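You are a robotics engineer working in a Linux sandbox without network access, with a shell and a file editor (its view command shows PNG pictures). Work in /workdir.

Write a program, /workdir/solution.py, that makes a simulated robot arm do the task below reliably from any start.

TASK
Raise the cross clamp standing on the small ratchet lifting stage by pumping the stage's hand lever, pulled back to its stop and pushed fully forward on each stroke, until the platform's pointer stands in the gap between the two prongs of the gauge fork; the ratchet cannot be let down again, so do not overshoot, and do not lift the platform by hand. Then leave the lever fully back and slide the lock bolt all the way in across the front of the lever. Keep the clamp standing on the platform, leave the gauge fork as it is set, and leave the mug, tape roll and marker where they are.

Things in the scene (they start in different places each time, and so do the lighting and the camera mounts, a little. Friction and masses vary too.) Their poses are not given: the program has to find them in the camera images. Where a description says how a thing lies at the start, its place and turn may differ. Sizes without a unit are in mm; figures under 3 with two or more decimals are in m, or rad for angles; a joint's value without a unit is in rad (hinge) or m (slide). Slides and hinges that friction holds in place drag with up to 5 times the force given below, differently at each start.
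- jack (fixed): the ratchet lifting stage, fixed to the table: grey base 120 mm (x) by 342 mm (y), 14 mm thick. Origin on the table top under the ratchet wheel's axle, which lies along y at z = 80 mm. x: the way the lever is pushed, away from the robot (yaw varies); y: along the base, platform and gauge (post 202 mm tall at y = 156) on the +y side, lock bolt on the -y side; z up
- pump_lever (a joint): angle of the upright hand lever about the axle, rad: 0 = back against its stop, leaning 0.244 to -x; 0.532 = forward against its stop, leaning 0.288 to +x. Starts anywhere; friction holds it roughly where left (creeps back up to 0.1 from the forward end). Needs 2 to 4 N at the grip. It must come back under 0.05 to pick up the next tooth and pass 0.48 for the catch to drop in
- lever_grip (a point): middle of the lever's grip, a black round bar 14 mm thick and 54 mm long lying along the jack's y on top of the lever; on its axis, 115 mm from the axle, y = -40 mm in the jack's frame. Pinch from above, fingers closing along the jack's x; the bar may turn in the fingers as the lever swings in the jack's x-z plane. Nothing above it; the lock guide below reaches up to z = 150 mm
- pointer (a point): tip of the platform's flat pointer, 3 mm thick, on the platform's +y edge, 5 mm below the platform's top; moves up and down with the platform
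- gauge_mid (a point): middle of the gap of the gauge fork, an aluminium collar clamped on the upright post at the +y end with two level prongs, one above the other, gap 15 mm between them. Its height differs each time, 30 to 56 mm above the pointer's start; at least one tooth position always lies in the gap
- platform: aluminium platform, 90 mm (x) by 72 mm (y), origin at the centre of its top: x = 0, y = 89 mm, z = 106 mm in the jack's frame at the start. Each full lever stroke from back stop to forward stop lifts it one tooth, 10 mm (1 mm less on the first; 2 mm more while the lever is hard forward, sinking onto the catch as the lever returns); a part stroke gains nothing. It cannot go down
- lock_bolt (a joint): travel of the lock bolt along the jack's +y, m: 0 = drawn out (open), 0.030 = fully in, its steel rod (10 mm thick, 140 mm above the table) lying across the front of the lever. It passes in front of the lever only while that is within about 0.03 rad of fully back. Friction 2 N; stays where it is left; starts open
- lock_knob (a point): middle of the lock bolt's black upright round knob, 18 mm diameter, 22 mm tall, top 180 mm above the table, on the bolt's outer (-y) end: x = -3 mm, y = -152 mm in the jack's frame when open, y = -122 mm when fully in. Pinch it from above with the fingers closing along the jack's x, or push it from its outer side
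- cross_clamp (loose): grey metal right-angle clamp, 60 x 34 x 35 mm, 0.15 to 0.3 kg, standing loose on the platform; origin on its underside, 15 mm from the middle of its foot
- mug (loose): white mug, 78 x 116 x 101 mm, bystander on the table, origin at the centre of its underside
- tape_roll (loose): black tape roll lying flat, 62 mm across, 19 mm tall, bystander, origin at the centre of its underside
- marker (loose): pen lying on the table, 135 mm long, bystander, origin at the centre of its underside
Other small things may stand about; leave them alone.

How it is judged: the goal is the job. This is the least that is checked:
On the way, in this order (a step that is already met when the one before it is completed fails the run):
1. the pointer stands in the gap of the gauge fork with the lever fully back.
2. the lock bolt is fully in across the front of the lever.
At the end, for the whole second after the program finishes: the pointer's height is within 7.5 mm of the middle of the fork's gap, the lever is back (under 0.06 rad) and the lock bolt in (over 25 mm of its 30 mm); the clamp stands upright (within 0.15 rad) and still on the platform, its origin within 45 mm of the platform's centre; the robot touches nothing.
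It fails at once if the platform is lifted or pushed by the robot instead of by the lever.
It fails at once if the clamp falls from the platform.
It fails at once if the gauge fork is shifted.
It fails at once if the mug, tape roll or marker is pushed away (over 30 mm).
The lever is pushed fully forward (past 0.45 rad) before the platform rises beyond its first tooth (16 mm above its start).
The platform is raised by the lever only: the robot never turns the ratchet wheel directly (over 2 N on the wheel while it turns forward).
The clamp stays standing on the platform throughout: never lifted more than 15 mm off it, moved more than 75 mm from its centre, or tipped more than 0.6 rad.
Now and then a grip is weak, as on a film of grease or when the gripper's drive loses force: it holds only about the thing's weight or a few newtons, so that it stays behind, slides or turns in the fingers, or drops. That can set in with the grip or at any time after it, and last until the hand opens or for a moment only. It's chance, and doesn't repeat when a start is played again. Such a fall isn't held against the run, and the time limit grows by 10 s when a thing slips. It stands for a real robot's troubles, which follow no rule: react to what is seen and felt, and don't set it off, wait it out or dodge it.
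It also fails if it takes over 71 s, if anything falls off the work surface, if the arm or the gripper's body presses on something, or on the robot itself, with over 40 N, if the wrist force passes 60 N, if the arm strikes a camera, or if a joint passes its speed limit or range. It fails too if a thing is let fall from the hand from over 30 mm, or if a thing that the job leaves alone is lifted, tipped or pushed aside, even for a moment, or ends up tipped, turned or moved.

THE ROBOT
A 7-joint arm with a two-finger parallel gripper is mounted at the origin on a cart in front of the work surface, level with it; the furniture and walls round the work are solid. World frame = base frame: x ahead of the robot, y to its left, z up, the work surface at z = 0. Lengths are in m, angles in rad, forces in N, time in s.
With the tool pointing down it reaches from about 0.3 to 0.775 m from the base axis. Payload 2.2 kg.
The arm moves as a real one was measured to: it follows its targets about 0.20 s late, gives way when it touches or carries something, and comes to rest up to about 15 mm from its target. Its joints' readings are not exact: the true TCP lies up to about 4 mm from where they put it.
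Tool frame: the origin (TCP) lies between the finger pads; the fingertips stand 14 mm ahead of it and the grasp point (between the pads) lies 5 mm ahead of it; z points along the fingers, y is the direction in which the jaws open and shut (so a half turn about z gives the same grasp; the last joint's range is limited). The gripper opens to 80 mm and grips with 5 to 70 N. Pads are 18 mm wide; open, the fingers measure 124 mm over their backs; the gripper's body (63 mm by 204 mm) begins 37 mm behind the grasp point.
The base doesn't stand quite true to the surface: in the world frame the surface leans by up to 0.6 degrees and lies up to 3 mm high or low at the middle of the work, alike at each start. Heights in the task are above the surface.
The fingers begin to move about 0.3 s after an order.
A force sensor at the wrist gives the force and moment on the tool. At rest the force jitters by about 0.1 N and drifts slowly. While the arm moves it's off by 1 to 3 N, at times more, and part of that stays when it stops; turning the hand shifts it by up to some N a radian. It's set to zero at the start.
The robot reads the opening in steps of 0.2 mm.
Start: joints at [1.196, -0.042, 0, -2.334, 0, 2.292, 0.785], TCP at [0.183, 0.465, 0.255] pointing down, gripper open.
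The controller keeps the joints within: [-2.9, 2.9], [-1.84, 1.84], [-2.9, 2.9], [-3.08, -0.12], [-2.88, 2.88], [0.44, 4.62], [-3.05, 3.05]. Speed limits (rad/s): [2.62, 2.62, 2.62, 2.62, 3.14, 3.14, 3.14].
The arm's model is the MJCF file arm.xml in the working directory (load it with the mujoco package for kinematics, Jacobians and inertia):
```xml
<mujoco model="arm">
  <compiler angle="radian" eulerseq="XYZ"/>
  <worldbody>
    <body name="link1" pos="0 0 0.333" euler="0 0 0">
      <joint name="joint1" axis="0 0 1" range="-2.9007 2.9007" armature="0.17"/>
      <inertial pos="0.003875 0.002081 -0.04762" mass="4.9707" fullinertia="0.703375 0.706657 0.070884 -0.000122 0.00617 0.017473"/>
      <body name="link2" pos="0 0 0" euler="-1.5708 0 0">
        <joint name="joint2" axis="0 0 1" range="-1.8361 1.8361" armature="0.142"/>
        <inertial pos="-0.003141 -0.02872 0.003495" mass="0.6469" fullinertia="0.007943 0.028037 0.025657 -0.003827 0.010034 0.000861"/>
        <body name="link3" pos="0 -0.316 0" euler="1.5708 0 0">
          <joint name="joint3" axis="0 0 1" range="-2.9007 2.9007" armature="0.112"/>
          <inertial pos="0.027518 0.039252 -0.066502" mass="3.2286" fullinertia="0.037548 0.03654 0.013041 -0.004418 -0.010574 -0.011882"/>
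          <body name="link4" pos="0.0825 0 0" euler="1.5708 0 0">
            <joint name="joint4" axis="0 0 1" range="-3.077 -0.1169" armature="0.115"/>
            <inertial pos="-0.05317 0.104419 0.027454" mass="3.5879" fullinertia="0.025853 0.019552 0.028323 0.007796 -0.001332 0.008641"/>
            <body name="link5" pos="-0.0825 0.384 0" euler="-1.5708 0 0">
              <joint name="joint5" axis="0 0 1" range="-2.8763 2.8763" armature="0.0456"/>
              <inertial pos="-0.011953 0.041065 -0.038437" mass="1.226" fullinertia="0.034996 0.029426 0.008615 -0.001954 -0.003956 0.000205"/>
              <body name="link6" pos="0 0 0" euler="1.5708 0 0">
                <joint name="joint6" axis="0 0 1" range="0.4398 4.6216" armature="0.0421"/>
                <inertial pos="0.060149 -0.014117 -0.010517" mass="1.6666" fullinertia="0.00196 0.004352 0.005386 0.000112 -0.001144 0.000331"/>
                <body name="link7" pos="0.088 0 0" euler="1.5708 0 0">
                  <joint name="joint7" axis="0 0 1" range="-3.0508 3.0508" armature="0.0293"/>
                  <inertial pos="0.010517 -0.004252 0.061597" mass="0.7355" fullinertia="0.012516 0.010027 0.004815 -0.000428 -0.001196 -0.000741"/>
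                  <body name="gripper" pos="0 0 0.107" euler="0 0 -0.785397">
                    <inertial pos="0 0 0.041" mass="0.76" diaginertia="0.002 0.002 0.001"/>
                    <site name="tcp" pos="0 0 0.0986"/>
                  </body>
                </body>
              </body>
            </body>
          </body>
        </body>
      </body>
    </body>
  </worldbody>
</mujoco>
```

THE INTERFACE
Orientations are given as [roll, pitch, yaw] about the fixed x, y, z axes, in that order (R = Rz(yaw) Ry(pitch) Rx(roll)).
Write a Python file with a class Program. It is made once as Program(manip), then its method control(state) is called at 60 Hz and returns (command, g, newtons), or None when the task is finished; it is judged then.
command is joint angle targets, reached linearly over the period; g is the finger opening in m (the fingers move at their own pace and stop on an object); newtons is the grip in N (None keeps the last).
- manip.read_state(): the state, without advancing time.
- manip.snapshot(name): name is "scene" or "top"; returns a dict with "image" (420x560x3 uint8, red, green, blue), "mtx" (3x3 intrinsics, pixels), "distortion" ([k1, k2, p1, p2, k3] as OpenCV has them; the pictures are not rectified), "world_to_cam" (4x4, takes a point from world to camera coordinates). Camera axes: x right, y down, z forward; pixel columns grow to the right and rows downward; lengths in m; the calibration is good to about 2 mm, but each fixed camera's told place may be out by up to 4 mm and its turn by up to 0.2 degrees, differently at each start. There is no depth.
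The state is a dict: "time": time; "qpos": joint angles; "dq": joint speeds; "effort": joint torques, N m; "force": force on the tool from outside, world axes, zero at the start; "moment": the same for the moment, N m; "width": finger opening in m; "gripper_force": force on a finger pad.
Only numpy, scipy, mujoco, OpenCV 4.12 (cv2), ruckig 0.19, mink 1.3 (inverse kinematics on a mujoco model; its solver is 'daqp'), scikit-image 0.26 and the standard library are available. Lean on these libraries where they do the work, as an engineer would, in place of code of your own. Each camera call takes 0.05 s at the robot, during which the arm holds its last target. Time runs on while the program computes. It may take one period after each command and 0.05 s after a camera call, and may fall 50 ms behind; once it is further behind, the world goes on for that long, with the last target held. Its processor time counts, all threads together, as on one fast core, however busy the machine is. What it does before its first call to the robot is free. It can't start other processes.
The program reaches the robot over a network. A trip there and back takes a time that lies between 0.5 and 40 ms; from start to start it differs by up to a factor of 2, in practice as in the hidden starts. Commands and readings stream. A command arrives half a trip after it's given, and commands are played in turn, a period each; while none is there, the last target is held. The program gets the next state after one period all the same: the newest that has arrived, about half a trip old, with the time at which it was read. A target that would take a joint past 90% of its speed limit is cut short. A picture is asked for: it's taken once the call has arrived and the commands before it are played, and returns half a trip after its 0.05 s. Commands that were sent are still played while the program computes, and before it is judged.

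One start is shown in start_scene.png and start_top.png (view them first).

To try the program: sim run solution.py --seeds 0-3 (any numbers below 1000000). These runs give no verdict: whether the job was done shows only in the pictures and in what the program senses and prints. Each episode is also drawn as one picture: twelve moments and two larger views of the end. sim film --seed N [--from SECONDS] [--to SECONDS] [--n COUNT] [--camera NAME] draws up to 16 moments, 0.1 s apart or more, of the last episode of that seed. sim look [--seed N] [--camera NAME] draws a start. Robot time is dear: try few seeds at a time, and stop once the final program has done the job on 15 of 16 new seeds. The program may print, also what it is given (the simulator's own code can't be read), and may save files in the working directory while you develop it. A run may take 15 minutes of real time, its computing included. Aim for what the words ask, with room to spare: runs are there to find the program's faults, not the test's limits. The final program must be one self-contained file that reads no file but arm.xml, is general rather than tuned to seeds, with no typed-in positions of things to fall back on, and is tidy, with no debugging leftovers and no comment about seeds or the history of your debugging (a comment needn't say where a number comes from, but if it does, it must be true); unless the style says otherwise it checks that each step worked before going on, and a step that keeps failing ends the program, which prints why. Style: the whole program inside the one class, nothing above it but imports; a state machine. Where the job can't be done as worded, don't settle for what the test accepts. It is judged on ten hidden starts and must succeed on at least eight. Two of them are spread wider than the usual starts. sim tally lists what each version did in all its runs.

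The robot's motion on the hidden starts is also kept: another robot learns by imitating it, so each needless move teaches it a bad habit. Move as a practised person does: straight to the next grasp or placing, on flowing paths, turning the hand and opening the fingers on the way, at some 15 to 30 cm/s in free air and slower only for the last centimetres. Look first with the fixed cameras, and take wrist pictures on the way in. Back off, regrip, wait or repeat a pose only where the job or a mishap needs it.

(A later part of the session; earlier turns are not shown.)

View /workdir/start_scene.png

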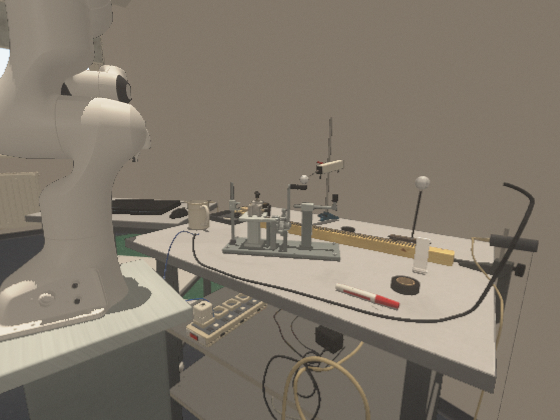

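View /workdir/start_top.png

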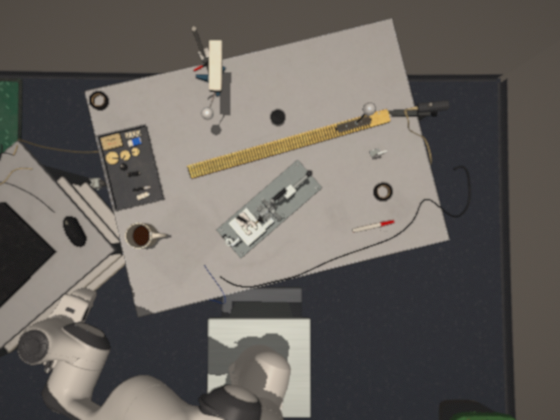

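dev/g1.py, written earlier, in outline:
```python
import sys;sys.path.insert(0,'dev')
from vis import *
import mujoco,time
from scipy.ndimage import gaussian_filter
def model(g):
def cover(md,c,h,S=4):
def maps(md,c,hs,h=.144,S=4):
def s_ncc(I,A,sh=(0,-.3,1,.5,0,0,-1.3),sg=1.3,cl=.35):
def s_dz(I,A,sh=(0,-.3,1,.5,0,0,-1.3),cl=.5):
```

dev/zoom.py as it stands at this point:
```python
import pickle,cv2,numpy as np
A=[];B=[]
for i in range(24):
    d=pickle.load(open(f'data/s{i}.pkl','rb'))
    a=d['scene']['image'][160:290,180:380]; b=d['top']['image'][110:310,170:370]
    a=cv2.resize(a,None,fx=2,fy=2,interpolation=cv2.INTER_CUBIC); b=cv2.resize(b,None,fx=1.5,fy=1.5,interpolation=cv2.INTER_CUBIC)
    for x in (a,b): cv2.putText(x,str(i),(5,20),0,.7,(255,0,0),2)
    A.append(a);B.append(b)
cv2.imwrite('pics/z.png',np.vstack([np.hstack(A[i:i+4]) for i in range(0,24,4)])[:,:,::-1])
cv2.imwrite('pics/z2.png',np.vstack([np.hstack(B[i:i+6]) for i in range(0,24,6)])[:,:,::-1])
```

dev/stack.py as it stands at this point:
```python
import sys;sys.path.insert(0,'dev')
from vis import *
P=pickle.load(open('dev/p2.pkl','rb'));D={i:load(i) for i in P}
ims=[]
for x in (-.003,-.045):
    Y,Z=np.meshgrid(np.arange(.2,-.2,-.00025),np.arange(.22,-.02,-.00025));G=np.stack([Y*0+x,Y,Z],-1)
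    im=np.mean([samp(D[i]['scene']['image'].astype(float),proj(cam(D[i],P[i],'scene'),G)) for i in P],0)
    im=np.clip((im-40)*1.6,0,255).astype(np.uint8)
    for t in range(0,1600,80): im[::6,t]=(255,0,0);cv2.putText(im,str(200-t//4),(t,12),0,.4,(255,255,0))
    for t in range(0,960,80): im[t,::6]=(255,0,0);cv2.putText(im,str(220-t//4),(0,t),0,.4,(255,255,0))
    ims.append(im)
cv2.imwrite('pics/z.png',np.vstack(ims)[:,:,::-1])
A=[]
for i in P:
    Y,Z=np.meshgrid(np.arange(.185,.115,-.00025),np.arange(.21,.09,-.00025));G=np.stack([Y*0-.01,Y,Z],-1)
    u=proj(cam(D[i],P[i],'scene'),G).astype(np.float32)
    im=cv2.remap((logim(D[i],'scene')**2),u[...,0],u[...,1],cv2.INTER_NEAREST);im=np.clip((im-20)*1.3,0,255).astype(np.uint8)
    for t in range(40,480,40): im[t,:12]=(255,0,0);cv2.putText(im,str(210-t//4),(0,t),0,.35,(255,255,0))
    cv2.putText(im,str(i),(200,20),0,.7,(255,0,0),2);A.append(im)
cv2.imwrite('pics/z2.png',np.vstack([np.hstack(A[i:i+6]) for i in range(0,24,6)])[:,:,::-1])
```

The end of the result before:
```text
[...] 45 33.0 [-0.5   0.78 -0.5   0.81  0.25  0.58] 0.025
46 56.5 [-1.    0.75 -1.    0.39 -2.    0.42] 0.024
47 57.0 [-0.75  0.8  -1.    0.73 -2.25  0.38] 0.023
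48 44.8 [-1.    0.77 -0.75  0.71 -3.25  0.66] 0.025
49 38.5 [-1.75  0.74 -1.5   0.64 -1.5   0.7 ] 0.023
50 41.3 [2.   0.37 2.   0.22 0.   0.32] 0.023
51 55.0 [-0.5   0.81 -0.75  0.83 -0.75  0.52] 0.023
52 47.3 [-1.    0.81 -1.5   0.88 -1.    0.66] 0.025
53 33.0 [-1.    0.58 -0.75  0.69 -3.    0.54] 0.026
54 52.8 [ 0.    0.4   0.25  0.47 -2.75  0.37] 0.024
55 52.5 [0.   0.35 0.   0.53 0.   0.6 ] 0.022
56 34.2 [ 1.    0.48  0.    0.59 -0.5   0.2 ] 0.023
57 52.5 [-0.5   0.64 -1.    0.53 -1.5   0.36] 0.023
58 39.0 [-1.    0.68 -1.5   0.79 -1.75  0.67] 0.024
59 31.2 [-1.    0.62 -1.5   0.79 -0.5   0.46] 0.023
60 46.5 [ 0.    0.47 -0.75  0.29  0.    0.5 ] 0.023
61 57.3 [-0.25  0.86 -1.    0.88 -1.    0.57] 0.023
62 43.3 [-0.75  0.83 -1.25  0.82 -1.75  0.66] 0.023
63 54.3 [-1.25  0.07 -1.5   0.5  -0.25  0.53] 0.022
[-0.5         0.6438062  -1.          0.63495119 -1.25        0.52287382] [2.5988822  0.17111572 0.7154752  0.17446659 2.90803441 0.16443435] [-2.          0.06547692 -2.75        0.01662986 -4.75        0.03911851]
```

```bash
cd /workdir; export OMP_NUM_THREADS=1 OPENBLAS_NUM_THREADS=1
cat > dev/g2.py <<'E'
import sys;sys.path.insert(0,'dev')
from g1 import *
md=model(G0);rows=[]
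for i in (28,63,50,35,2,20,56,60,17,15,11,5):
    U,A=maps(md,C[i],np.array([H0[i]-.0012]));I=L[i][U[...,1],U[...,0]]**2
    T=A[0]@np.array([[130,115,100],[80,80,80],[240,240,240],[200,200,200],[130,130,130],[20,20,20],[20,20,20]])
    im=cv2.resize(np.hstack([np.clip((I-20)*1.3,0,255),T]).astype(np.uint8),None,fx=14,fy=14,interpolation=cv2.INTER_NEAREST);cv2.putText(im,str(i),(5,20),0,.7,(255,0,0),2);rows.append(im)
cv2.imwrite('pics/z.png',np.vstack([np.hstack(rows[i:i+3]) for i in range(0,12,3)])[:,:,::-1])
E
python dev/g2.py
```

View /workdir/pics/z.png

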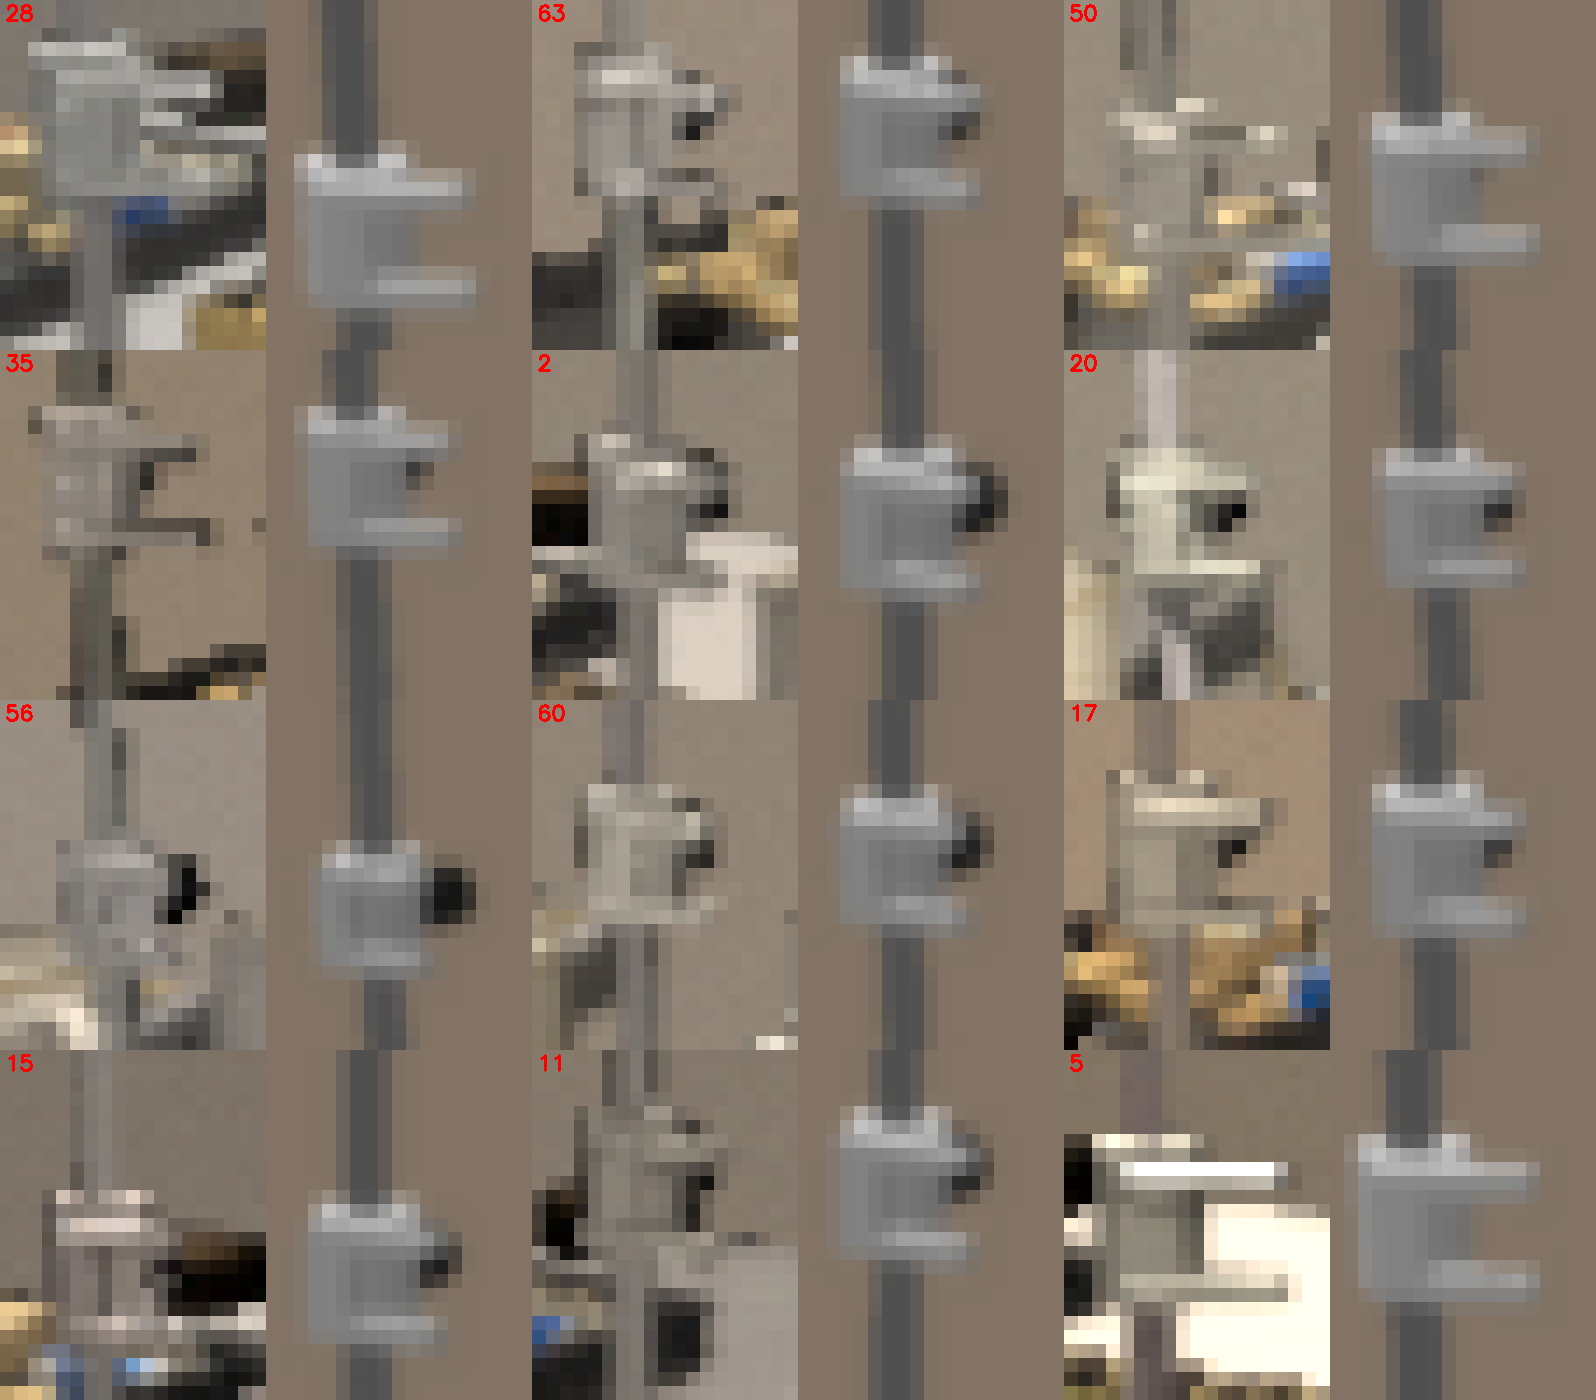

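```bash
cd /workdir; export OMP_NUM_THREADS=1 OPENBLAS_NUM_THREADS=1
cat > dev/g3.py <<'E'
import sys;sys.path.insert(0,'dev')
from g1 import *
from multiprocessing import Pool
H0[28]=.1535;H0[50]+=.002
def s_grad(I,A,s0=.15):
    def d(X): return np.concatenate([np.diff(X,axis=-3).reshape(*X.shape[:-3],-1,X.shape[-1]),np.diff(X,axis=-2).reshape(*X.shape[:-3],-1,X.shape[-1])],-2)
    y=d(I);A=d(A[...,1:]);w=np.ones(A.shape[:2])/(1+(y*y).sum(-1)/1.)
    for _ in range(3):
        B=A*w[...,None];col=np.linalg.solve(B.transpose(0,2,1)@A+np.eye(A.shape[2])*.02,B.transpose(0,2,1)@y)
        r2=((A@col-y)**2).sum(-1)/s0**2;w=1/(1+r2/6)
    return -np.log1p(r2/6).sum(1)
def job(g):
    md=model(g);t=0
    for i in P:
        hs=H0[i]+np.arange(-.003,.0016,.0004);U,A=maps(md,C[i],hs,H0[i]);I=L[i][U[...,1],U[...,0]]
        t+=(s_gen(I,A)*.3+s_grad(I,A)).max()
    return t
if __name__=='__main__':
    g=dict(G0)
    with Pool(4) as pool:
      for st in (1,1,.5):
        for k in g:
            v=g[k]+np.array([-1,0,1,2])*st*(1 if np.random.rand()<.5 else -1);s=pool.map(job,[{**g,k:x} for x in v]);g[k]=float(v[np.argmax(s)])
        print(g,max(s),flush=True)
    pickle.dump(g,open('dev/G.pkl','wb'))
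E
time python dev/g3.py
cat > dev/g4.py <<'E'
import sys;sys.path.insert(0,'dev')
from g3 import *
g=pickle.load(open('dev/G.pkl','rb'));md=model(g);hs=np.arange(.127,.1611,.00025);R=[]
for i in P:
    U,A=maps(md,C[i],hs);I=L[i][U[...,1],U[...,0]]
    S=[f(I,A) for f in(s_ncc,s_dz,s_gen,s_grad)];S=[(s-s.mean())/s.std() for s in S];S.append(S[0]+S[1]+S[2]*.5+S[3])
    h=[hs[s.argmax()]*1000-101 for s in S];m=[(s.max()-s[abs(hs-hs[s.argmax()])>.004].max())/(s.max()-np.median(s)) for s in S]
    R.append(np.r_[h[-1],np.array(h[:-1])-h[-1],m]);print(i,R[-1].round(2))
R=np.array(R);np.set_printoptions(suppress=True);print(R.mean(0).round(2),R.std(0).round(2),R.min(0).round(2),np.sort(R[:,0]).round(1),sep='\n')
E
python dev/g4.py
```

```text
{'r': 9.0, 'c0': -14.5, 'c1': 15.0, 'x0': -16.5, 'x1': -6.5, 'y0': 129.0, 'y1': 160.0, 't': 5.0, 'yb': 153.0, 'sx0': 20.0, 'sx1': 26.0, 'sr': 7.0, 'sz': 1.0, 'pr': 5.0} -79489.63443417565
{'r': 10.0, 'c0': -13.5, 'c1': 16.0, 'x0': -16.5, 'x1': -5.5, 'y0': 129.0, 'y1': 159.0, 't': 5.0, 'yb': 155.0, 'sx0': 19.0, 'sx1': 26.0, 'sr': 7.0, 'sz': 1.0, 'pr': 5.0} -79056.24087387318
{'r': 10.0, 'c0': -14.0, 'c1': 16.0, 'x0': -16.5, 'x1': -5.0, 'y0': 130.0, 'y1': 158.5, 't': 5.0, 'yb': 156.0, 'sx0': 18.5, 'sx1': 25.5, 'sr': 7.0, 'sz': 1.0, 'pr': 5.0} -78906.81160919744
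0 [33.5  -0.25 -1.   -0.25  0.25  0.61  0.87  0.57  0.66  0.59]
1 [43.    0.25  0.25  0.75  0.    0.71  0.77  0.68  0.66  0.77]
2 [43.75 -0.5   0.25 -0.25  0.25  0.18  0.67  0.49  0.8   0.73]
3 [53.25  0.   -0.25  0.   -0.25  0.73  0.76  0.56  0.72  0.82]
4 [55.    0.5   0.25 -0.25 -0.25  0.81  0.86  0.61  0.82  0.85]
5 [43.25  0.    0.25 -1.    0.    0.78  0.64  0.54  0.65  0.88]
6 [31.5   0.25 -0.25  0.5   0.25  0.89  0.8   0.57  0.79  0.9 ]
7 [34.75  0.25  0.5  -0.25  0.    0.86  0.66  0.4   0.89  0.81]
8 [48.75  0.25  0.5   1.   -0.25  0.72  0.65  0.47  0.47  0.88]
9 [38.75  0.    0.25 -1.    0.25  0.79  0.54  0.56  0.69  0.79]
10 [37.5   0.5   0.5  -0.5  -0.25  0.79  0.67  0.32  0.59  0.81]
11 [51.   -0.75 -0.75  1.    1.    0.45  0.61  0.61  0.81  0.8 ]
12 [35.75 -0.5   0.25 -0.5   0.    0.46  0.46  0.56  0.49  0.54]
13 [49.75  0.    0.5   0.    0.    0.69  0.43  0.62  0.79  0.81]
14 [41.75 -0.25 -0.25  0.25  0.    0.9   0.87  0.48  0.85  0.92]
15 [31.    0.25  0.5  -1.25  0.    0.68  0.73  0.79  0.56  0.69]
16 [50.5   0.25  0.25 -0.5   0.    0.79  0.65  0.54  0.9   0.94]
17 [47.75 -0.25  0.    1.25  0.25  0.54  0.49  0.4   0.63  0.74]
18 [48.    0.25  0.   -0.5   0.    0.84  0.72  0.48  0.8   0.82]
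19 [32.    0.    0.    0.    0.25  0.63  0.84  0.69  0.67  0.71]
20 [ 42.5    0.5   -0.25 -13.    -0.25   0.67   0.78   0.06   0.79   0.75]
21 [55.    0.25  0.    0.5   0.    0.73  0.77  0.94  0.82  0.88]
22 [49.25 -0.25  0.25  0.   -0.25  0.61  0.6   0.47  0.72  0.82]
23 [46.75  0.   -0.5   0.25  0.25  0.63  0.69  0.42  0.73  0.7 ]
24 [33.75 -0.5   0.   -1.25  0.    0.62  0.6   0.51  0.56  0.64]
26 [54.75  0.   -0.25  1.    0.25  0.88  0.79  0.39  0.92  0.91]
27 [51.75  0.    0.5  -0.5  -1.25  0.6   0.52  0.36  0.36  0.68]
28 [50.75  0.75  0.75  0.75 -0.25  0.38  0.3   0.71  0.54  0.65]
29 [46.5   0.   -0.25 -0.25  0.    0.53  0.47  0.59  0.9   0.75]
30 [45.25 -0.25  0.    0.    0.    0.33  0.63  0.54  0.8   0.77]
31 [55.5   0.75  0.75 -0.25 -0.5   0.84  0.77  0.61  0.85  0.82]
32 [46.5   0.   -0.25 -0.25  0.    0.71  0.63  0.82  0.81  0.77]
33 [41.25 -0.5  -0.25  0.    0.    0.69  0.76  0.51  0.57  0.87]
34 [38.5  -0.25 -0.25  0.25 20.    0.65  0.6   0.37  0.1   0.44]
35 [53.    0.   -1.   -0.5   0.    0.53  0.48  0.43  0.83  0.73]
36 [34.5   0.5   0.    0.25  0.    0.78  0.73  0.59  0.58  0.73]
37 [47.75  0.25  0.   -0.5   0.    0.64  0.71  0.68  0.7   0.72]
38 [39.    0.    0.25 -0.5   0.    0.86  0.76  0.19  0.81  0.92]
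39 [32.    0.25  0.25 -1.25  0.    0.88  0.83  0.47  0.75  0.8 ]
40 [38.25  0.25  0.   -1.25  0.    0.85  0.65  0.43  0.7   0.8 ]
41 [53.5   0.    0.    0.   -0.5   0.59  0.61  0.56  0.78  0.81]
42 [40.   -0.25  0.   -0.75  0.    0.74  0.63  0.67  0.81  0.74]
43 [43.25  0.25  0.    0.   -0.5   0.74  0.81  0.58  0.68  0.74]
44 [38.    0.    0.25 -2.75 -0.5   0.66  0.57  0.81  0.67  0.78]
45 [31.75  0.    0.    1.25  0.    0.89  0.79  0.51  0.47  0.85]
46 [55.    0.    0.    1.25 -0.5   0.79  0.61  0.26  0.5   0.83]
47 [55.25  0.5   0.5  -0.5   0.    0.82  0.8   0.55  0.68  0.85]
48 [42.75  0.25  0.25 -1.    0.    0.75  0.78  0.69  0.71  0.89]
49 [36.25 -0.5   0.25 -1.25  0.    0.71  0.64  0.54  0.86  0.79]
50 [38.25  0.5   0.    2.25  2.    0.19  0.32  0.38  0.87  0.56]
51 [53.5   0.25  0.    0.75  0.    0.76  0.84  0.68  0.65  0.79]
52 [45.75  0.   -0.25  0.    0.    0.71  0.68  0.43  0.65  0.8 ]
53 [31.5  -0.25  0.    0.5   0.    0.77  0.86  0.13  0.43  0.78]
54 [51.75 -0.25  0.   -0.5   0.    0.65  0.64  0.55  0.77  0.82]
55 [51.75 -0.25 -0.25 -0.75  0.    0.68  0.65  0.65  0.85  0.86]
56 [33.5   0.25  0.   -0.25  0.    0.52  0.58  0.46  0.63  0.65]
57 [51.25  0.   -0.25 -0.25  0.    0.81  0.75  0.68  0.76  0.77]
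58 [37.    0.   -0.25  0.25  0.    0.84  0.81  0.74  0.91  0.85]
59 [29.75  0.   -0.25  0.25  0.    0.88  0.83  0.26  0.59  0.76]
60 [45.25  0.   -0.5   2.    0.5   0.64  0.71  0.42  0.68  0.72]
61 [55.75  0.25 -0.25  0.25 -0.25  0.68  0.87  0.52  0.86  0.83]
62 [41.5   0.25  0.    0.25  0.    0.73  0.77  0.63  0.87  0.85]
63 [ 53.   -23.    -0.5    0.5    0.     0.08   0.24   0.65   0.78   0.64]
[43.94 -0.32  0.   -0.26  0.31  0.68  0.68  0.53  0.71  0.78]
[7.86 2.9  0.35 1.81 2.53 0.17 0.14 0.16 0.15 0.1 ]
[ 29.75 -23.    -1.   -13.    -1.25   0.08   0.24   0.06   0.1    0.44]
[29.8 31.  31.5 31.5 31.8 32.  32.  33.5 33.5 33.8 34.5 34.8 35.8 36.2
 37.  37.5 38.  38.2 38.2 38.5 38.8 39.  40.  41.3 41.5 41.8 42.5 42.8
 43.  43.3 43.3 43.8 45.3 45.3 45.8 46.5 46.5 46.8 47.8 47.8 48.  48.8
 49.3 49.8 50.5 50.8 51.  51.3 51.8 51.8 51.8 53.  53.  53.3 53.5 53.5
 54.8 55.  55.  55.  55.3 55.5 55.8]

real	0m20.186s
user	1m15.818s
sys	0m0.319s
```

```bash
cd /workdir; export OMP_NUM_THREADS=1 OPENBLAS_NUM_THREADS=1
cat > dev/head.py <<'E'
from collections import deque

import cv2
import mink
import mujoco
import numpy as np
import ruckig
from scipy.interpolate import BPoly
from scipy.ndimage import gaussian_filter, map_coordinates
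from scipy.optimize import least_squares
from scipy.spatial.transform import Rotation
from skimage.feature import peak_local_max


class Program:
    """Pumps the ratchet stage up to its gauge fork, then bolts the lever."""

    # Shapes in the jack's frame, mm: (axis of a cylinder or None for a box, x0, x1, y0, y1, z0, z1).
    PARTS = {
        "base": (None, -60, 60, -171, 171, 0, 14),
        "platform": (None, -45, 45, 53, 125, 98, 106),
        "column": (None, -16, 16, 72, 106, 22, 98),
        "post": (2, -5, 5, 151, 161, 14, 202),
        "post_foot": (2, -9, 11, 146, 166, 14, 22),
        "pillar": (None, -10.5, 4, -87, -56.5, 14, 130),
        "guide": (None, -15.5, 9.5, -89, -54, 130.5, 150),
        "rod": (1, -8, 2, -158, -34, 135, 145),
        "knob": (2, -12, 6, -161, -143, 158, 180),
        "stop": (None, -49, -41, -19, -7, 14, 78),
    }
    # Room taken by the clamp, the gearing, the fork and the column's foot: no edges are sought behind it.
    SCREENS = (
        (None, -30, 30, 50, 115, 107, 150),
        (None, -45, 35, -15, 52, 15, 110),
        (None, -15, 30, 132, 168, 118, 172),
        (None, -22, 22, 66, 112, 14, 22),
    )
    # The gauge, with z measured from the middle of its gap.
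    FORK = {
        "post": (2, -5, 5, 151, 161, -80, 80),
        "collar": (2, -10, 10, 146, 166, -14, 16),
        "upper_prong": (None, -16.5, -5, 130, 158.5, 7.5, 12.5),
        "lower_prong": (None, -16.5, -5, 130, 158.5, -12.5, -7.5),
        "web": (None, -16.5, -5, 156, 158.5, -7.5, 7.5),
        "screw": (0, 18.5, 25.5, 149, 163, -6, 8),
    }
    # Expected spread of the jack's pose (x, y, z, roll, pitch, yaw) and of each camera's mounting error.
    SPREAD = np.r_[1, 1, 0.002, 0.007, 0.007, 1, ([0.0023] * 3 + [0.002] * 3) * 2]
    CAMERAS = ("scene", "top")

    AXLE_Z, LEVER_LENGTH, GRIP_Y, BAR = 0.080, 0.115, -0.040, 0.014
    LEAN, SWING = 0.244, 0.532
    POINTER_Z, TOOTH, FIRST_TOOTH_LOSS, HALF_GAP = 0.101, 0.010, 0.001, 0.0075
    KNOB = np.array([-0.003, -0.152, 0.169])
    KNOB_RADIUS, BOLT_TRAVEL = 0.009, 0.030
E
cat > dev/percep.py <<'E'

    # ------------------------------------------------------------------ pictures

    def snap(self, name):
        """A picture; "tone" is its square root, in which shade and light weigh more alike."""
        shot = dict(self.manip.snapshot(name))
        shot["tone"] = np.sqrt(shot["image"].astype(np.float32))
        shot["grey"] = shot["tone"].mean(2)
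        return shot

    @staticmethod
    def rigid(shift, turn):
        matrix = np.eye(4)
        matrix[:3, :3], matrix[:3, 3] = turn.as_matrix(), shift
        return matrix

    def placed(self, shot, name, fit):
        """The picture with its camera's pose given in the jack's frame."""
        error = fit[6:].reshape(2, 6)[self.CAMERAS.index(name)]
        mount = self.rigid(error[:3], Rotation.from_rotvec(error[3:]))
        jack = self.rigid(fit[:3], Rotation.from_euler("xyz", fit[3:6]))
        return {**shot, "world_to_cam": mount @ shot["world_to_cam"] @ jack}

    @staticmethod
    def project(shot, points):
        pose, (k1, k2, p1, p2, k3) = shot["world_to_cam"], shot["distortion"]
        local = points @ pose[:3, :3].T + pose[:3, 3]
        x, y = local[..., 0] / local[..., 2], local[..., 1] / local[..., 2]
        r2 = x * x + y * y
        gain = 1 + r2 * (k1 + r2 * (k2 + r2 * k3))
        bent = np.stack([x * gain + 2 * p1 * x * y + p2 * (r2 + 2 * x * x),
                         y * gain + 2 * p2 * x * y + p1 * (r2 + 2 * y * y)], -1)
        return bent * np.diag(shot["mtx"])[:2] + shot["mtx"][:2, 2]

    @staticmethod
    def eye(shot):
        return np.linalg.inv(shot["world_to_cam"])[:3, 3]

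    @staticmethod
    def rays(shot, pixels):
        flat = cv2.undistortPoints(pixels.reshape(-1, 1, 2).astype(float), shot["mtx"], shot["distortion"])
        return cv2.convertPointsToHomogeneous(flat)[:, 0] @ shot["world_to_cam"][:3, :3]

    def sample(self, image, pixels):
        if image.ndim == 3:
            return np.stack([self.sample(image[..., k], pixels) for k in range(image.shape[2])], -1)
        return map_coordinates(image, [pixels[..., 1], pixels[..., 0]], order=1, mode="nearest")

    def grey_at(self, shot, points):
        return self.sample(shot["grey"], self.project(shot, points))

    def contrast(self, shot, pixels, normals, reach=0.6):
        step = reach * normals
        return np.linalg.norm(self.sample(shot["tone"], pixels + step) - self.sample(shot["tone"], pixels - step), axis=-1)

    # ------------------------------------------------------------------ shapes

    @staticmethod
    def extent(shape):
        """Centre and half sizes, m."""
        bounds = np.reshape(shape[1:], (3, 2)) / 1000
        return bounds.mean(1), (bounds[:, 1] - bounds[:, 0]) / 2

    def solid(self, shapes):
        """A MuJoCo model of the shapes, to cast rays at."""
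        spec = mujoco.MjSpec()
        for shape in shapes:
            axis, (centre, half) = shape[0], self.extent(shape)
            if axis is None:
                spec.worldbody.add_geom(type=mujoco.mjtGeom.mjGEOM_BOX, pos=centre, size=half)
            else:
                along = np.eye(3)[axis] * half
                spec.worldbody.add_geom(type=mujoco.mjtGeom.mjGEOM_CYLINDER, size=[half[axis - 1], 0, 0],
                                        fromto=np.r_[centre - along, centre + along])
        model = spec.compile()
        data = mujoco.MjData(model)
        mujoco.mj_forward(model, data)
        return model, data

    @staticmethod
    def cast(solid, origin, rays):
        """For each ray: the shape it hits (-1 for none), how many ray lengths away, and the normal there."""
        count = len(rays)
        hit, distance, normal = np.zeros(count, np.int32), np.zeros(count), np.zeros(3 * count)
        mujoco.mj_multiRay(*solid, origin, rays.ravel(), None, True, -1, hit, distance, normal, count, 10.0)
        return hit, distance, normal.reshape(-1, 3)

    def edges(self, shape, eye):
        """Ends of the shape's edges that face the eye; a cylinder is taken as a 16-sided prism."""
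        axis, (centre, half) = shape[0], self.extent(shape)
        is_box = axis is None
        if is_box:
            axis, ring = 2, np.array([[1, 1], [-1, 1], [-1, -1], [1, -1]])
        else:
            turn = np.arange(16) * np.pi / 8
            ring = np.c_[np.cos(turn), np.sin(turn)]
        low, high = (np.roll(np.c_[np.full(len(ring), end), ring], axis, 1) * half + centre for end in (-1, 1))
        facing = ((eye - low) * np.cross(np.roll(low, -1, 0) - low, high - low)).sum(1) > 0
        found = []
        for i in range(len(ring)):
            for rim, cap_faces in ((low, eye[axis] < low[0, axis]), (high, eye[axis] > high[0, axis])):
                if facing[i] or cap_faces:
                    found.append((rim[i], rim[(i + 1) % len(ring)]))
            if facing[i] != facing[i - 1] or (is_box and facing[i]):
                found.append((low[i], high[i]))
        return found

    def outline(self, shot, name):
        """Points on the jack's visible edges, and the edges' directions."""
        eye, points, along = self.eye(shot), [], []
        for part in self.PARTS if name == "scene" else ("base", "platform", "guide", "knob"):
            for start, end in self.edges(self.PARTS[part], eye):
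                length = np.linalg.norm(end - start)
                count = int(np.clip(length / 0.005, 1, 40))
                points.append(start + np.outer((np.arange(count) + 0.5) / count, end - start))
                along.append(np.tile((end - start) / length, (count, 1)))
        points, along = np.vstack(points), np.vstack(along)
        hit, distance, _ = self.cast(self.jack_solid, eye, points - eye)
        end_on = np.linalg.norm(np.cross(along, points - eye), axis=1) < 0.4 * np.linalg.norm(points - eye, axis=1)
        keep = ((hit < 0) | (distance > 0.997)) & ~end_on
        if name == "top":
            keep &= points[:, 2] > 0.01
        return points[keep], along[keep]

    def edge_pixels(self, shot, points, along):
        pixels = self.project(shot, points)
        tangent = self.project(shot, points + 0.001 * along) - pixels
        return pixels, tangent[..., ::-1] * [1, -1] / np.linalg.norm(tangent, axis=-1, keepdims=True)

    # ------------------------------------------------------------------ finding things

    def knob_candidates(self, shots):
        """Places at the knob's height, within reach, where both cameras see a small dark blob."""
        top, scene = shots["top"], shots["scene"]
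        shade = np.log(top["grey"] + 1)
        blobs = cv2.GaussianBlur(shade, (0, 0), 4) - cv2.GaussianBlur(shade, (0, 0), 1.8)
        rays, eye = self.rays(top, peak_local_max(blobs, 2, num_peaks=500)[:, ::-1]), self.eye(top)
        places = eye + rays * ((self.KNOB[2] - eye[2]) / rays[:, 2:])
        places = places[(places[:, 0] > 0.15) & (np.linalg.norm(places[:, :2], axis=1) < 0.85)]
        darkest = cv2.erode(cv2.blur(scene["grey"], (5, 5)), np.ones((9, 9), np.uint8))
        dark = self.sample(darkest, self.project(scene, places)) + self.grey_at(top, places)
        return places[np.argsort(dark)[:30]]

    def rough_poses(self, shots):
        """The likeliest poses of the jack: its outline, swung about each candidate knob in the top picture."""
        above = {"world_to_cam": self.rigid([0, 0, 1.6], Rotation.from_euler("x", np.pi))}
        points, along = (part[::3] for part in self.outline(above, "top"))
        yaws = np.radians(np.arange(-90, 91, 2.0))
        turns = Rotation.from_euler("z", yaws[:, None]).as_matrix().transpose(0, 2, 1)
        found = []
        for knob in self.knob_candidates(shots):
            pixels, normals = self.edge_pixels(shots["top"], knob + (points - self.KNOB) @ turns, along @ turns)
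            score = np.minimum(self.contrast(shots["top"], pixels, normals, 1.8), 1.2).mean(1)
            best = score.argmax()
            origin = knob - self.KNOB @ turns[best]
            found.append((score[best], np.r_[origin, 0, 0, yaws[best], np.zeros(12)]))
        return [fit for _, fit in sorted(found, key=lambda pair: -pair[0])[:4]]

    def best_shift(self, shot, name, fit, span):
        """How well the outline matches the picture at best, and at what shift in pixels."""
        view = self.placed(shot, name, fit)
        pixels, normals = self.edge_pixels(view, *(part[::2] for part in self.outline(view, name)))
        shifts = np.mgrid[-span:span + 1, -span:span + 1].reshape(2, -1).T
        score = np.minimum(self.contrast(shot, pixels + shifts[:, None], normals), 1.5).mean(1)
        return score.max(), shifts[score.argmax()]

    def match_edges(self, shot, pixels, normals, reach):
        """The strongest edge across each outline point: where it lies, and its weight."""
        steps = np.arange(-reach - 0.25, reach + 0.26, 0.25)[:, None]
        strength = self.contrast(shot, pixels + steps[..., None] * normals, normals)
        peak = (strength * np.exp(-0.5 * (steps / (1.5 * reach)) ** 2)).argmax(0)
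        crest = np.maximum(strength - 0.6 * strength.max(0), 0) * (abs(steps - steps[peak, 0]) < 1.1) + 1e-9
        offset = (crest * steps).sum(0) / crest.sum(0)
        weight = np.minimum(strength.max(0) / 1.5, 1) * (peak > 0) * (peak < len(steps) - 1)
        return pixels + offset[:, None] * normals, normals, weight

    def find_jack(self, shots):
        """The jack's pose and the cameras' errors, fitted to the edges in both pictures; None if none fits."""
        trials = [(*self.best_shift(shots["scene"], "scene", fit, 6), fit) for fit in self.rough_poses(shots)]
        if not trials:
            return None
        _, shift, fit = max(trials, key=lambda trial: trial[0])
        shifts = {"scene": shift, "top": self.best_shift(shots["top"], "top", fit, 2)[1]}
        for reach in (2.0, 1.5, 1.25, 1.0):
            pairs = []
            for name in self.CAMERAS:
                view = self.placed(shots[name], name, fit)
                points, along = self.outline(view, name)
                pixels, normals = self.edge_pixels(view, points, along)
                pairs.append((name, points, *self.match_edges(view, pixels + shifts.pop(name, 0), normals, reach)))
            prior = np.where(self.SPREAD == 1, fit, 0)

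            def misfit(guess):
                terms = [(guess - prior) / self.SPREAD]
                for name, points, seen, normals, weight in pairs:
                    gap = ((self.project(self.placed(shots[name], name, guess), points) - seen) * normals).sum(1)
                    terms.append(0.75 * weight * np.arctan(gap / 0.6))
                return np.concatenate(terms)

            fit = least_squares(misfit, fit, x_scale=0.003, max_nfev=4).x
        self.match = min(np.mean(weight > 0.3) for *_, weight in pairs)
        return fit if self.match > 0.3 else None

    def fork_cover(self, scene, heights):
        """A window of the picture, and for each height the share of its pixels that each face of the gauge covers."""
        fine, margin, half = 4, np.array([12.5, 20.5]), np.array([9, 12])
        middle = np.array([0, 0.148, heights.mean()])
        centre = np.round(self.project(scene, middle)).astype(int)
        grid = np.stack(np.meshgrid(*((np.arange(2 * m * fine) + 0.5) / fine - m for m in margin)), -1)
        hit, _, normal = self.cast(self.fork_solid, self.eye(scene) - middle * [0, 0, 1], self.rays(scene, grid + centre))
        post, lower, screw = (hit == list(self.FORK).index(part) for part in ("post", "lower_prong", "screw"))
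        metal, up = (hit >= 0) & ~post & ~screw, normal[:, 2] > 0.5
        side = metal & ~up
        faces = np.stack([post, metal & up & ~lower, lower & up, side, side * normal[:, 1], screw], -1)
        faces = gaussian_filter(faces.reshape(*grid.shape[:2], -1).astype(float), (fine / 2, fine / 2, 0))
        window = np.stack(np.meshgrid(*(np.arange(-h, h + 1) for h in half)), -1)
        shifts = self.project(scene, middle + np.outer(heights - middle[2], [0, 0, 1])) - self.project(scene, middle)
        cover = self.sample(faces, (window - shifts[:, None, None] + margin) * fine - 0.5)
        return self.sample(scene["tone"], window + centre), cover

    @staticmethod
    def explained(values, basis, weight, noise):
        """For each height, how well the faces explain the values, given the colours that suit them best."""
        for _ in range(3):
            weighted = (basis * weight[..., None]).transpose(0, 2, 1)
            colours = np.linalg.solve(weighted @ basis + 0.03 * np.eye(basis.shape[2]), weighted @ values)
            error = ((basis @ colours - values) ** 2).sum(-1) / noise ** 2
            weight = 1 / (1 + error)
        return -np.log1p(error).sum(1)

    def find_gauge(self, scene):
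        """Height of the fork's gap above the pointer's start, and how far (0 to 1) it stands out from other heights."""
        rises = np.arange(0.028, 0.0581, 0.00025)
        seen, cover = self.fork_cover(scene, self.POINTER_Z + rises)
        grey, shaded = seen.mean(2), cover @ [-0.3, 1, 0.5, 0, 0, -1.3]

        def likeness(picture, template):
            return (template * np.tanh(picture)).sum((1, 2)) / np.linalg.norm(template, axis=(1, 2))

        def steps(image):
            rows = (np.diff(image, axis=axis) for axis in (-3, -2))
            return np.concatenate([row.reshape(*image.shape[:-3], -1, image.shape[-1]) for row in rows], -2)

        wall = np.median(seen[:4], (0, 1))
        flat = cover.reshape(len(rises), -1, cover.shape[-1])
        # The fork is a few pixels tall, so four cues vote: its shading, its level edges, all its edges, its colours.
        cues = (
            (1.0, likeness((grey - gaussian_filter(grey, 1.3)) / 0.35, shaded - gaussian_filter(shaded, (0, 1.3, 1.3)))),
            (1.0, likeness(np.diff(grey, axis=0) / 0.5, np.diff(shaded, axis=1))),
            (1.0, self.explained(steps(seen), steps(cover), 1 / (1 + (steps(seen) ** 2).sum(-1)), 0.37)),
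            (0.5, self.explained((seen - wall).reshape(-1, 3), flat, flat[..., :4].sum(-1) ** 2, 0.3)),
        )
        score = sum(weight * (cue - cue.mean()) / cue.std() for weight, cue in cues)
        rise = rises[score.argmax()]
        return rise, (score.max() - score[abs(rises - rise) > 0.004].max()) / (score.max() - np.median(score))

    def grip_point(self, angle):
        """Middle of the lever's grip in the jack's frame."""
        lean = np.asarray(angle) - self.LEAN
        return np.stack([self.LEVER_LENGTH * np.sin(lean), np.full_like(lean, self.GRIP_Y),
                         self.AXLE_Z + self.LEVER_LENGTH * np.cos(lean)], -1)

    def find_lever(self, views):
        """The lever's angle: the one that puts its black grip on the darkest pixels."""
        angles = np.linspace(0, self.SWING, 54)
        bar = np.mgrid[-0.005:0.005:3j, -0.026:0.026:14j, -0.004:0.004:2j].reshape(3, -1).T
        points = self.grip_point(angles)[:, None] + bar
        return angles[np.argmin(sum(self.grey_at(view, points).mean(1) for view in views))]

    def find_bolt(self, scene):
        """The bolt's travel: the one that puts its black knob on the darkest pixels."""
        travels = np.arange(-0.004, self.BOLT_TRAVEL + 0.006, 0.0005)
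        across = np.cross(self.KNOB - self.eye(scene), [0, 0, 1])
        wide, tall = np.mgrid[-1:1:7j, -0.008:0.008:5j].reshape(2, -1)
        face = np.outer(wide * self.KNOB_RADIUS, across / np.linalg.norm(across)) + np.outer(tall, [0, 0, 1])
        points = self.KNOB + np.outer(travels, [0, 1, 0])[:, None] + face
        return travels[self.grey_at(scene, points).mean(1).argmin()]
E
cat > dev/tperc.py <<'E'
import pickle,time,numpy as np,sys
src=open(sys.argv[1]).read() if len(sys.argv)>1 else open('dev/head.py').read()+open('dev/percep.py').read()
ns={};exec(src,ns);Pg=ns['Program'];import cv2;cv2.setNumThreads(1)
P=pickle.load(open('dev/p2.pkl','rb'));np.set_printoptions(suppress=True,linewidth=200)
R=[]
for i in range(64):
    d=pickle.load(open(f'data/s{i}.pkl','rb'))
    p=Pg.__new__(Pg);p.manip=type('M',(),{'snapshot':lambda s,n:d[n]})()
    p.jack_solid=p.solid([*p.PARTS.values(),*p.SCREENS]);p.fork_solid=p.solid(p.FORK.values())
    t=time.time();shots={n:p.snap(n) for n in p.CAMERAS};fit=p.find_jack(shots);t1=time.time()
    if fit is None: print(i,'NONE',p.match);continue
    v=[p.placed(shots[n],n,fit) for n in p.CAMERAS];g,m=p.find_gauge(v[0]);t2=time.time()
    R.append(np.r_[(fit-P[i])[:3]*1000,np.degrees(fit[5]-P[i][5]),getattr(p,'match',0),g*1000,m,p.find_lever(v),p.find_lever(v[:1]),p.find_lever(v[1:]),p.find_bolt(v[0])*1000,t1-t,t2-t1]);print(i,R[-1].round(2))
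R=np.array(R);print(R.min(0).round(2),R.max(0).round(2),np.sort(R[:,5]),sep='\n')
E
python dev/tperc.py
```

```text
0 [ 0.29  0.29 -0.07  0.03  0.83 33.5   0.66  0.05  0.06  0.04  2.    0.21  0.04]
1 [-0.27 -0.27 -0.04  0.01  0.86 43.    0.78  0.26  0.29  0.25  2.    0.22  0.04]
2 [ 0.16  0.18 -0.12  0.04  0.87 43.75  0.79  0.17  0.2   0.16  2.    0.22  0.04]
3 [-0.07  0.02 -0.15 -0.02  0.85 53.25  0.8   0.34  0.38  0.33 -0.5   0.21  0.04]
4 [ 0.27  0.23 -0.07  0.04  0.92 55.    0.86  0.33  0.38  0.32  1.    0.23  0.04]
5 [-0.05 -0.03 -0.04 -0.01  0.96 43.25  0.9   0.28  0.5   0.27 -1.5   0.22  0.04]
6 [ 0.18  0.22  0.    0.02  0.92 31.5   0.91  0.4   0.43  0.4  -0.5   0.22  0.04]
7 [ 0.39  0.38 -0.1   0.04  0.88 34.75  0.88  0.14  0.17  0.13  2.    0.22  0.04]
8 [ 0.15  0.2  -0.17  0.01  0.95 48.75  0.85  0.25  0.28  0.24 -1.5   0.22  0.04]
9 [ 0.24  0.22 -0.09  0.05  0.93 39.25  0.84  0.36  0.38  0.35 -0.5   0.21  0.04]
10 [ 0.18  0.18 -0.08  0.02  0.95 37.5   0.82  0.13  0.13  0.13  1.    0.21  0.04]
11 [ 0.1   0.08 -0.12 -0.01  0.85 50.75  0.8   0.33  0.41  0.33  1.5   0.22  0.04]
12 [ 0.19  0.19 -0.11  0.08  0.9  35.75  0.54  0.33  0.5   0.33  0.    0.22  0.04]
13 [ 0.1   0.16 -0.08  0.06  0.91 49.75  0.82  0.17  0.53  0.17  0.5   0.23  0.03]
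14 [ 0.3   0.15 -0.08  0.06  0.95 41.75  0.91  0.41  0.42  0.41 -1.    0.23  0.04]
15 [-2.11 -2.25  0.3   0.01  0.85 30.5   0.66  0.2   0.21  0.19  3.5   0.22  0.04]
16 [-0.09 -0.09 -0.02  0.01  0.91 50.5   0.93  0.1   0.12  0.1   3.    0.21  0.04]
17 [ 0.29  0.4  -0.13  0.06  0.93 47.75  0.8   0.42  0.47  0.42  2.5   0.22  0.04]
18 [ 0.38  0.58 -0.17  0.03  0.87 47.75  0.84  0.35  0.38  0.34 -1.5   0.23  0.04]
19 [ 0.31  0.36 -0.09  0.01  0.93 32.    0.71  0.08  0.08  0.07  2.    0.23  0.04]
20 [-0.01 -0.03 -0.05  0.01  0.94 42.5   0.76  0.41  0.45  0.41  0.5   0.21  0.04]
21 [-0.01  0.1  -0.08  0.01  0.93 55.    0.85  0.31  0.36  0.3  -1.    0.22  0.03]
22 [ 0.43  0.61 -0.2   0.07  0.91 49.25  0.84  0.13  0.13  0.12  3.    0.21  0.04]
23 [ 0.42  0.5  -0.11  0.02  0.9  46.75  0.64  0.04  0.07  0.03  1.5   0.24  0.04]
24 [ 0.34  0.3  -0.21  0.06  0.92 33.75  0.62  0.36  0.51  0.36  2.5   0.22  0.04]
25 [ 282.58 -477.88    2.06  -21.8     0.91   33.5     0.85    0.2     0.22    0.19    0.5     0.21    0.03]
26 [-0.03 -0.15 -0.05  0.01  0.91 54.75  0.94  0.43  0.46  0.43  1.    0.21  0.04]
27 [ 0.08  0.07 -0.09  0.04  0.94 51.75  0.62  0.36  0.5   0.36  2.    0.21  0.04]
28 [ 0.12  0.07 -0.09  0.04  0.9  50.75  0.63  0.39  0.44  0.39  1.    0.22  0.04]
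29 [ 0.52  0.38 -0.15  0.04  0.9  46.25  0.77  0.3   0.3   0.3   3.    0.23  0.04]
30 [ 0.67  0.71 -0.23  0.1   0.91 45.25  0.78  0.12  0.13  0.11  1.    0.22  0.05]
31 [ 0.09  0.2  -0.1   0.02  0.9  55.75  0.89  0.07  0.1   0.06  2.    0.23  0.04]
32 [-0.03  0.02 -0.08  0.01  0.91 46.25  0.77  0.16  0.18  0.16  0.5   0.24  0.04]
33 [ 0.72  0.65 -0.23  0.14  0.95 41.25  0.87  0.11  0.12  0.1   0.    0.23  0.04]
34 [ 0.31  0.46 -0.04  0.    0.9  38.5   0.45  0.09  0.11  0.09  2.    0.22  0.04]
35 [ 0.14  0.09 -0.11  0.02  0.93 53.    0.73  0.31  0.44  0.3  -0.5   0.22  0.04]
36 [ 0.06  0.03 -0.04  0.03  0.88 34.5   0.71  0.14  0.16  0.13  0.    0.23  0.04]
37 [ 0.14  0.01  0.01 -0.01  0.86 47.5   0.69  0.31  0.34  0.31  2.5   0.21  0.04]
38 [ 0.17  0.12 -0.11  0.05  0.89 39.25  0.88  0.06  0.07  0.05  0.5   0.22  0.04]
39 [ 0.19  0.34 -0.14 -0.03  0.9  31.75  0.82  0.41  0.44  0.41 -1.5   0.22  0.04]
40 [ 0.23  0.24 -0.03  0.01  0.88 38.5   0.81  0.29  0.35  0.28  2.    0.23  0.04]
41 [  0.96 604.96  -4.53 -98.19   0.31  52.75   0.3    0.25   0.43   0.24  -3.     0.22   0.04]
42 [ 0.26  0.25 -0.01  0.04  0.89 40.    0.71  0.37  0.4   0.37 -1.    0.22  0.04]
43 [ 0.21  0.33 -0.07  0.02  0.91 43.25  0.77  0.1   0.12  0.09  2.5   0.21  0.04]
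44 [ 0.15  0.15 -0.06  0.02  0.92 38.    0.78  0.09  0.11  0.07  0.    0.21  0.04]
45 [ 4.58 -2.1  -0.43 -0.12  0.56 30.25  0.19  0.05  0.05  0.05 13.    0.2   0.04]
46 [ 0.4   0.29 -0.05  0.06  0.96 55.    0.9   0.31  0.53  0.31 -1.    0.22  0.04]
47 [ 0.04 -0.04 -0.04  0.02  0.94 55.25  0.87  0.4   0.43  0.39 -1.    0.23  0.04]
48 [-0.15 -0.22 -0.05  0.02  0.92 42.75  0.91  0.12  0.15  0.12 -1.5   0.21  0.03]
49 [ 0.02  0.19 -0.09  0.02  0.92 36.25  0.76  0.11  0.13  0.09  0.5   0.21  0.04]
50 [-0.09 -0.16 -0.04  0.08  0.91 38.75  0.51  0.2   0.53  0.19  2.    0.21  0.03]
51 [ 0.22  0.22 -0.09 -0.    0.92 53.5   0.78  0.28  0.3   0.28  0.    0.21  0.04]
52 [ 0.59  0.83 -0.15  0.02  0.88 45.75  0.75  0.19  0.17  0.2   2.5   0.21  0.04]
53 [-0.16 -0.35 -0.06 -0.01  0.93 31.5   0.75  0.19  0.22  0.18  0.5   0.21  0.04]
54 [ 0.22  0.3  -0.09 -0.01  0.94 51.75  0.88  0.32  0.49  0.32  0.    0.21  0.04]
55 [ 0.06 -0.14 -0.22  0.03  0.9  51.75  0.94  0.44  0.49  0.44  1.    0.22  0.04]
56 [-0.18 -0.31 -0.03 -0.04  0.87 33.5   0.68  0.24  0.24  0.24  0.    0.21  0.04]
57 [ 0.31  0.44 -0.14  0.04  0.9  51.25  0.82  0.39  0.4   0.38 -0.5   0.22  0.04]
58 [ 0.28  0.14 -0.05  0.08  0.94 37.25  0.84  0.41  0.43  0.41  0.5   0.21  0.04]
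59 [ 0.54  0.66 -0.23  0.04  0.86 29.75  0.79  0.18  0.19  0.18  0.5   0.22  0.03]
60 [-0.02 -0.2   0.01  0.    0.88 45.25  0.71  0.44  0.47  0.44  0.5   0.21  0.04]
61 [ 0.11  0.19 -0.09  0.03  0.84 55.75  0.84  0.38  0.44  0.38  1.    0.21  0.03]
62 [ 0.53  0.4  -0.18  0.11  0.9  41.75  0.9   0.08  0.09  0.07  1.    0.22  0.04]
63 [ 0.22  0.05 -0.05  0.05  0.9  53.    0.59  0.3   0.4   0.29  4.5   0.21  0.03]
[  -2.11 -477.88   -4.53  -98.19    0.31   29.75    0.19    0.04    0.05    0.03   -3.      0.2     0.03]
[282.58 604.96   2.06   0.14   0.96  55.75   0.94   0.44   0.53   0.44  13.     0.24   0.05]
[29.75 30.25 30.5  31.5  31.5  31.75 32.   33.5  33.5  33.5  33.75 34.5  34.75 35.75 36.25 37.25 37.5  38.   38.5  38.5  38.75 39.25 39.25 40.   41.25 41.75 41.75 42.5  42.75 43.   43.25 43.25 43.75
 45.25 45.25 45.75 46.25 46.25 46.75 47.5  47.75 47.75 48.75 49.25 49.75 50.5  50.75 50.75 51.25 51.75 51.75 51.75 52.75 53.   53.   53.25 53.5  54.75 55.   55.   55.   55.25 55.75 55.75]
```

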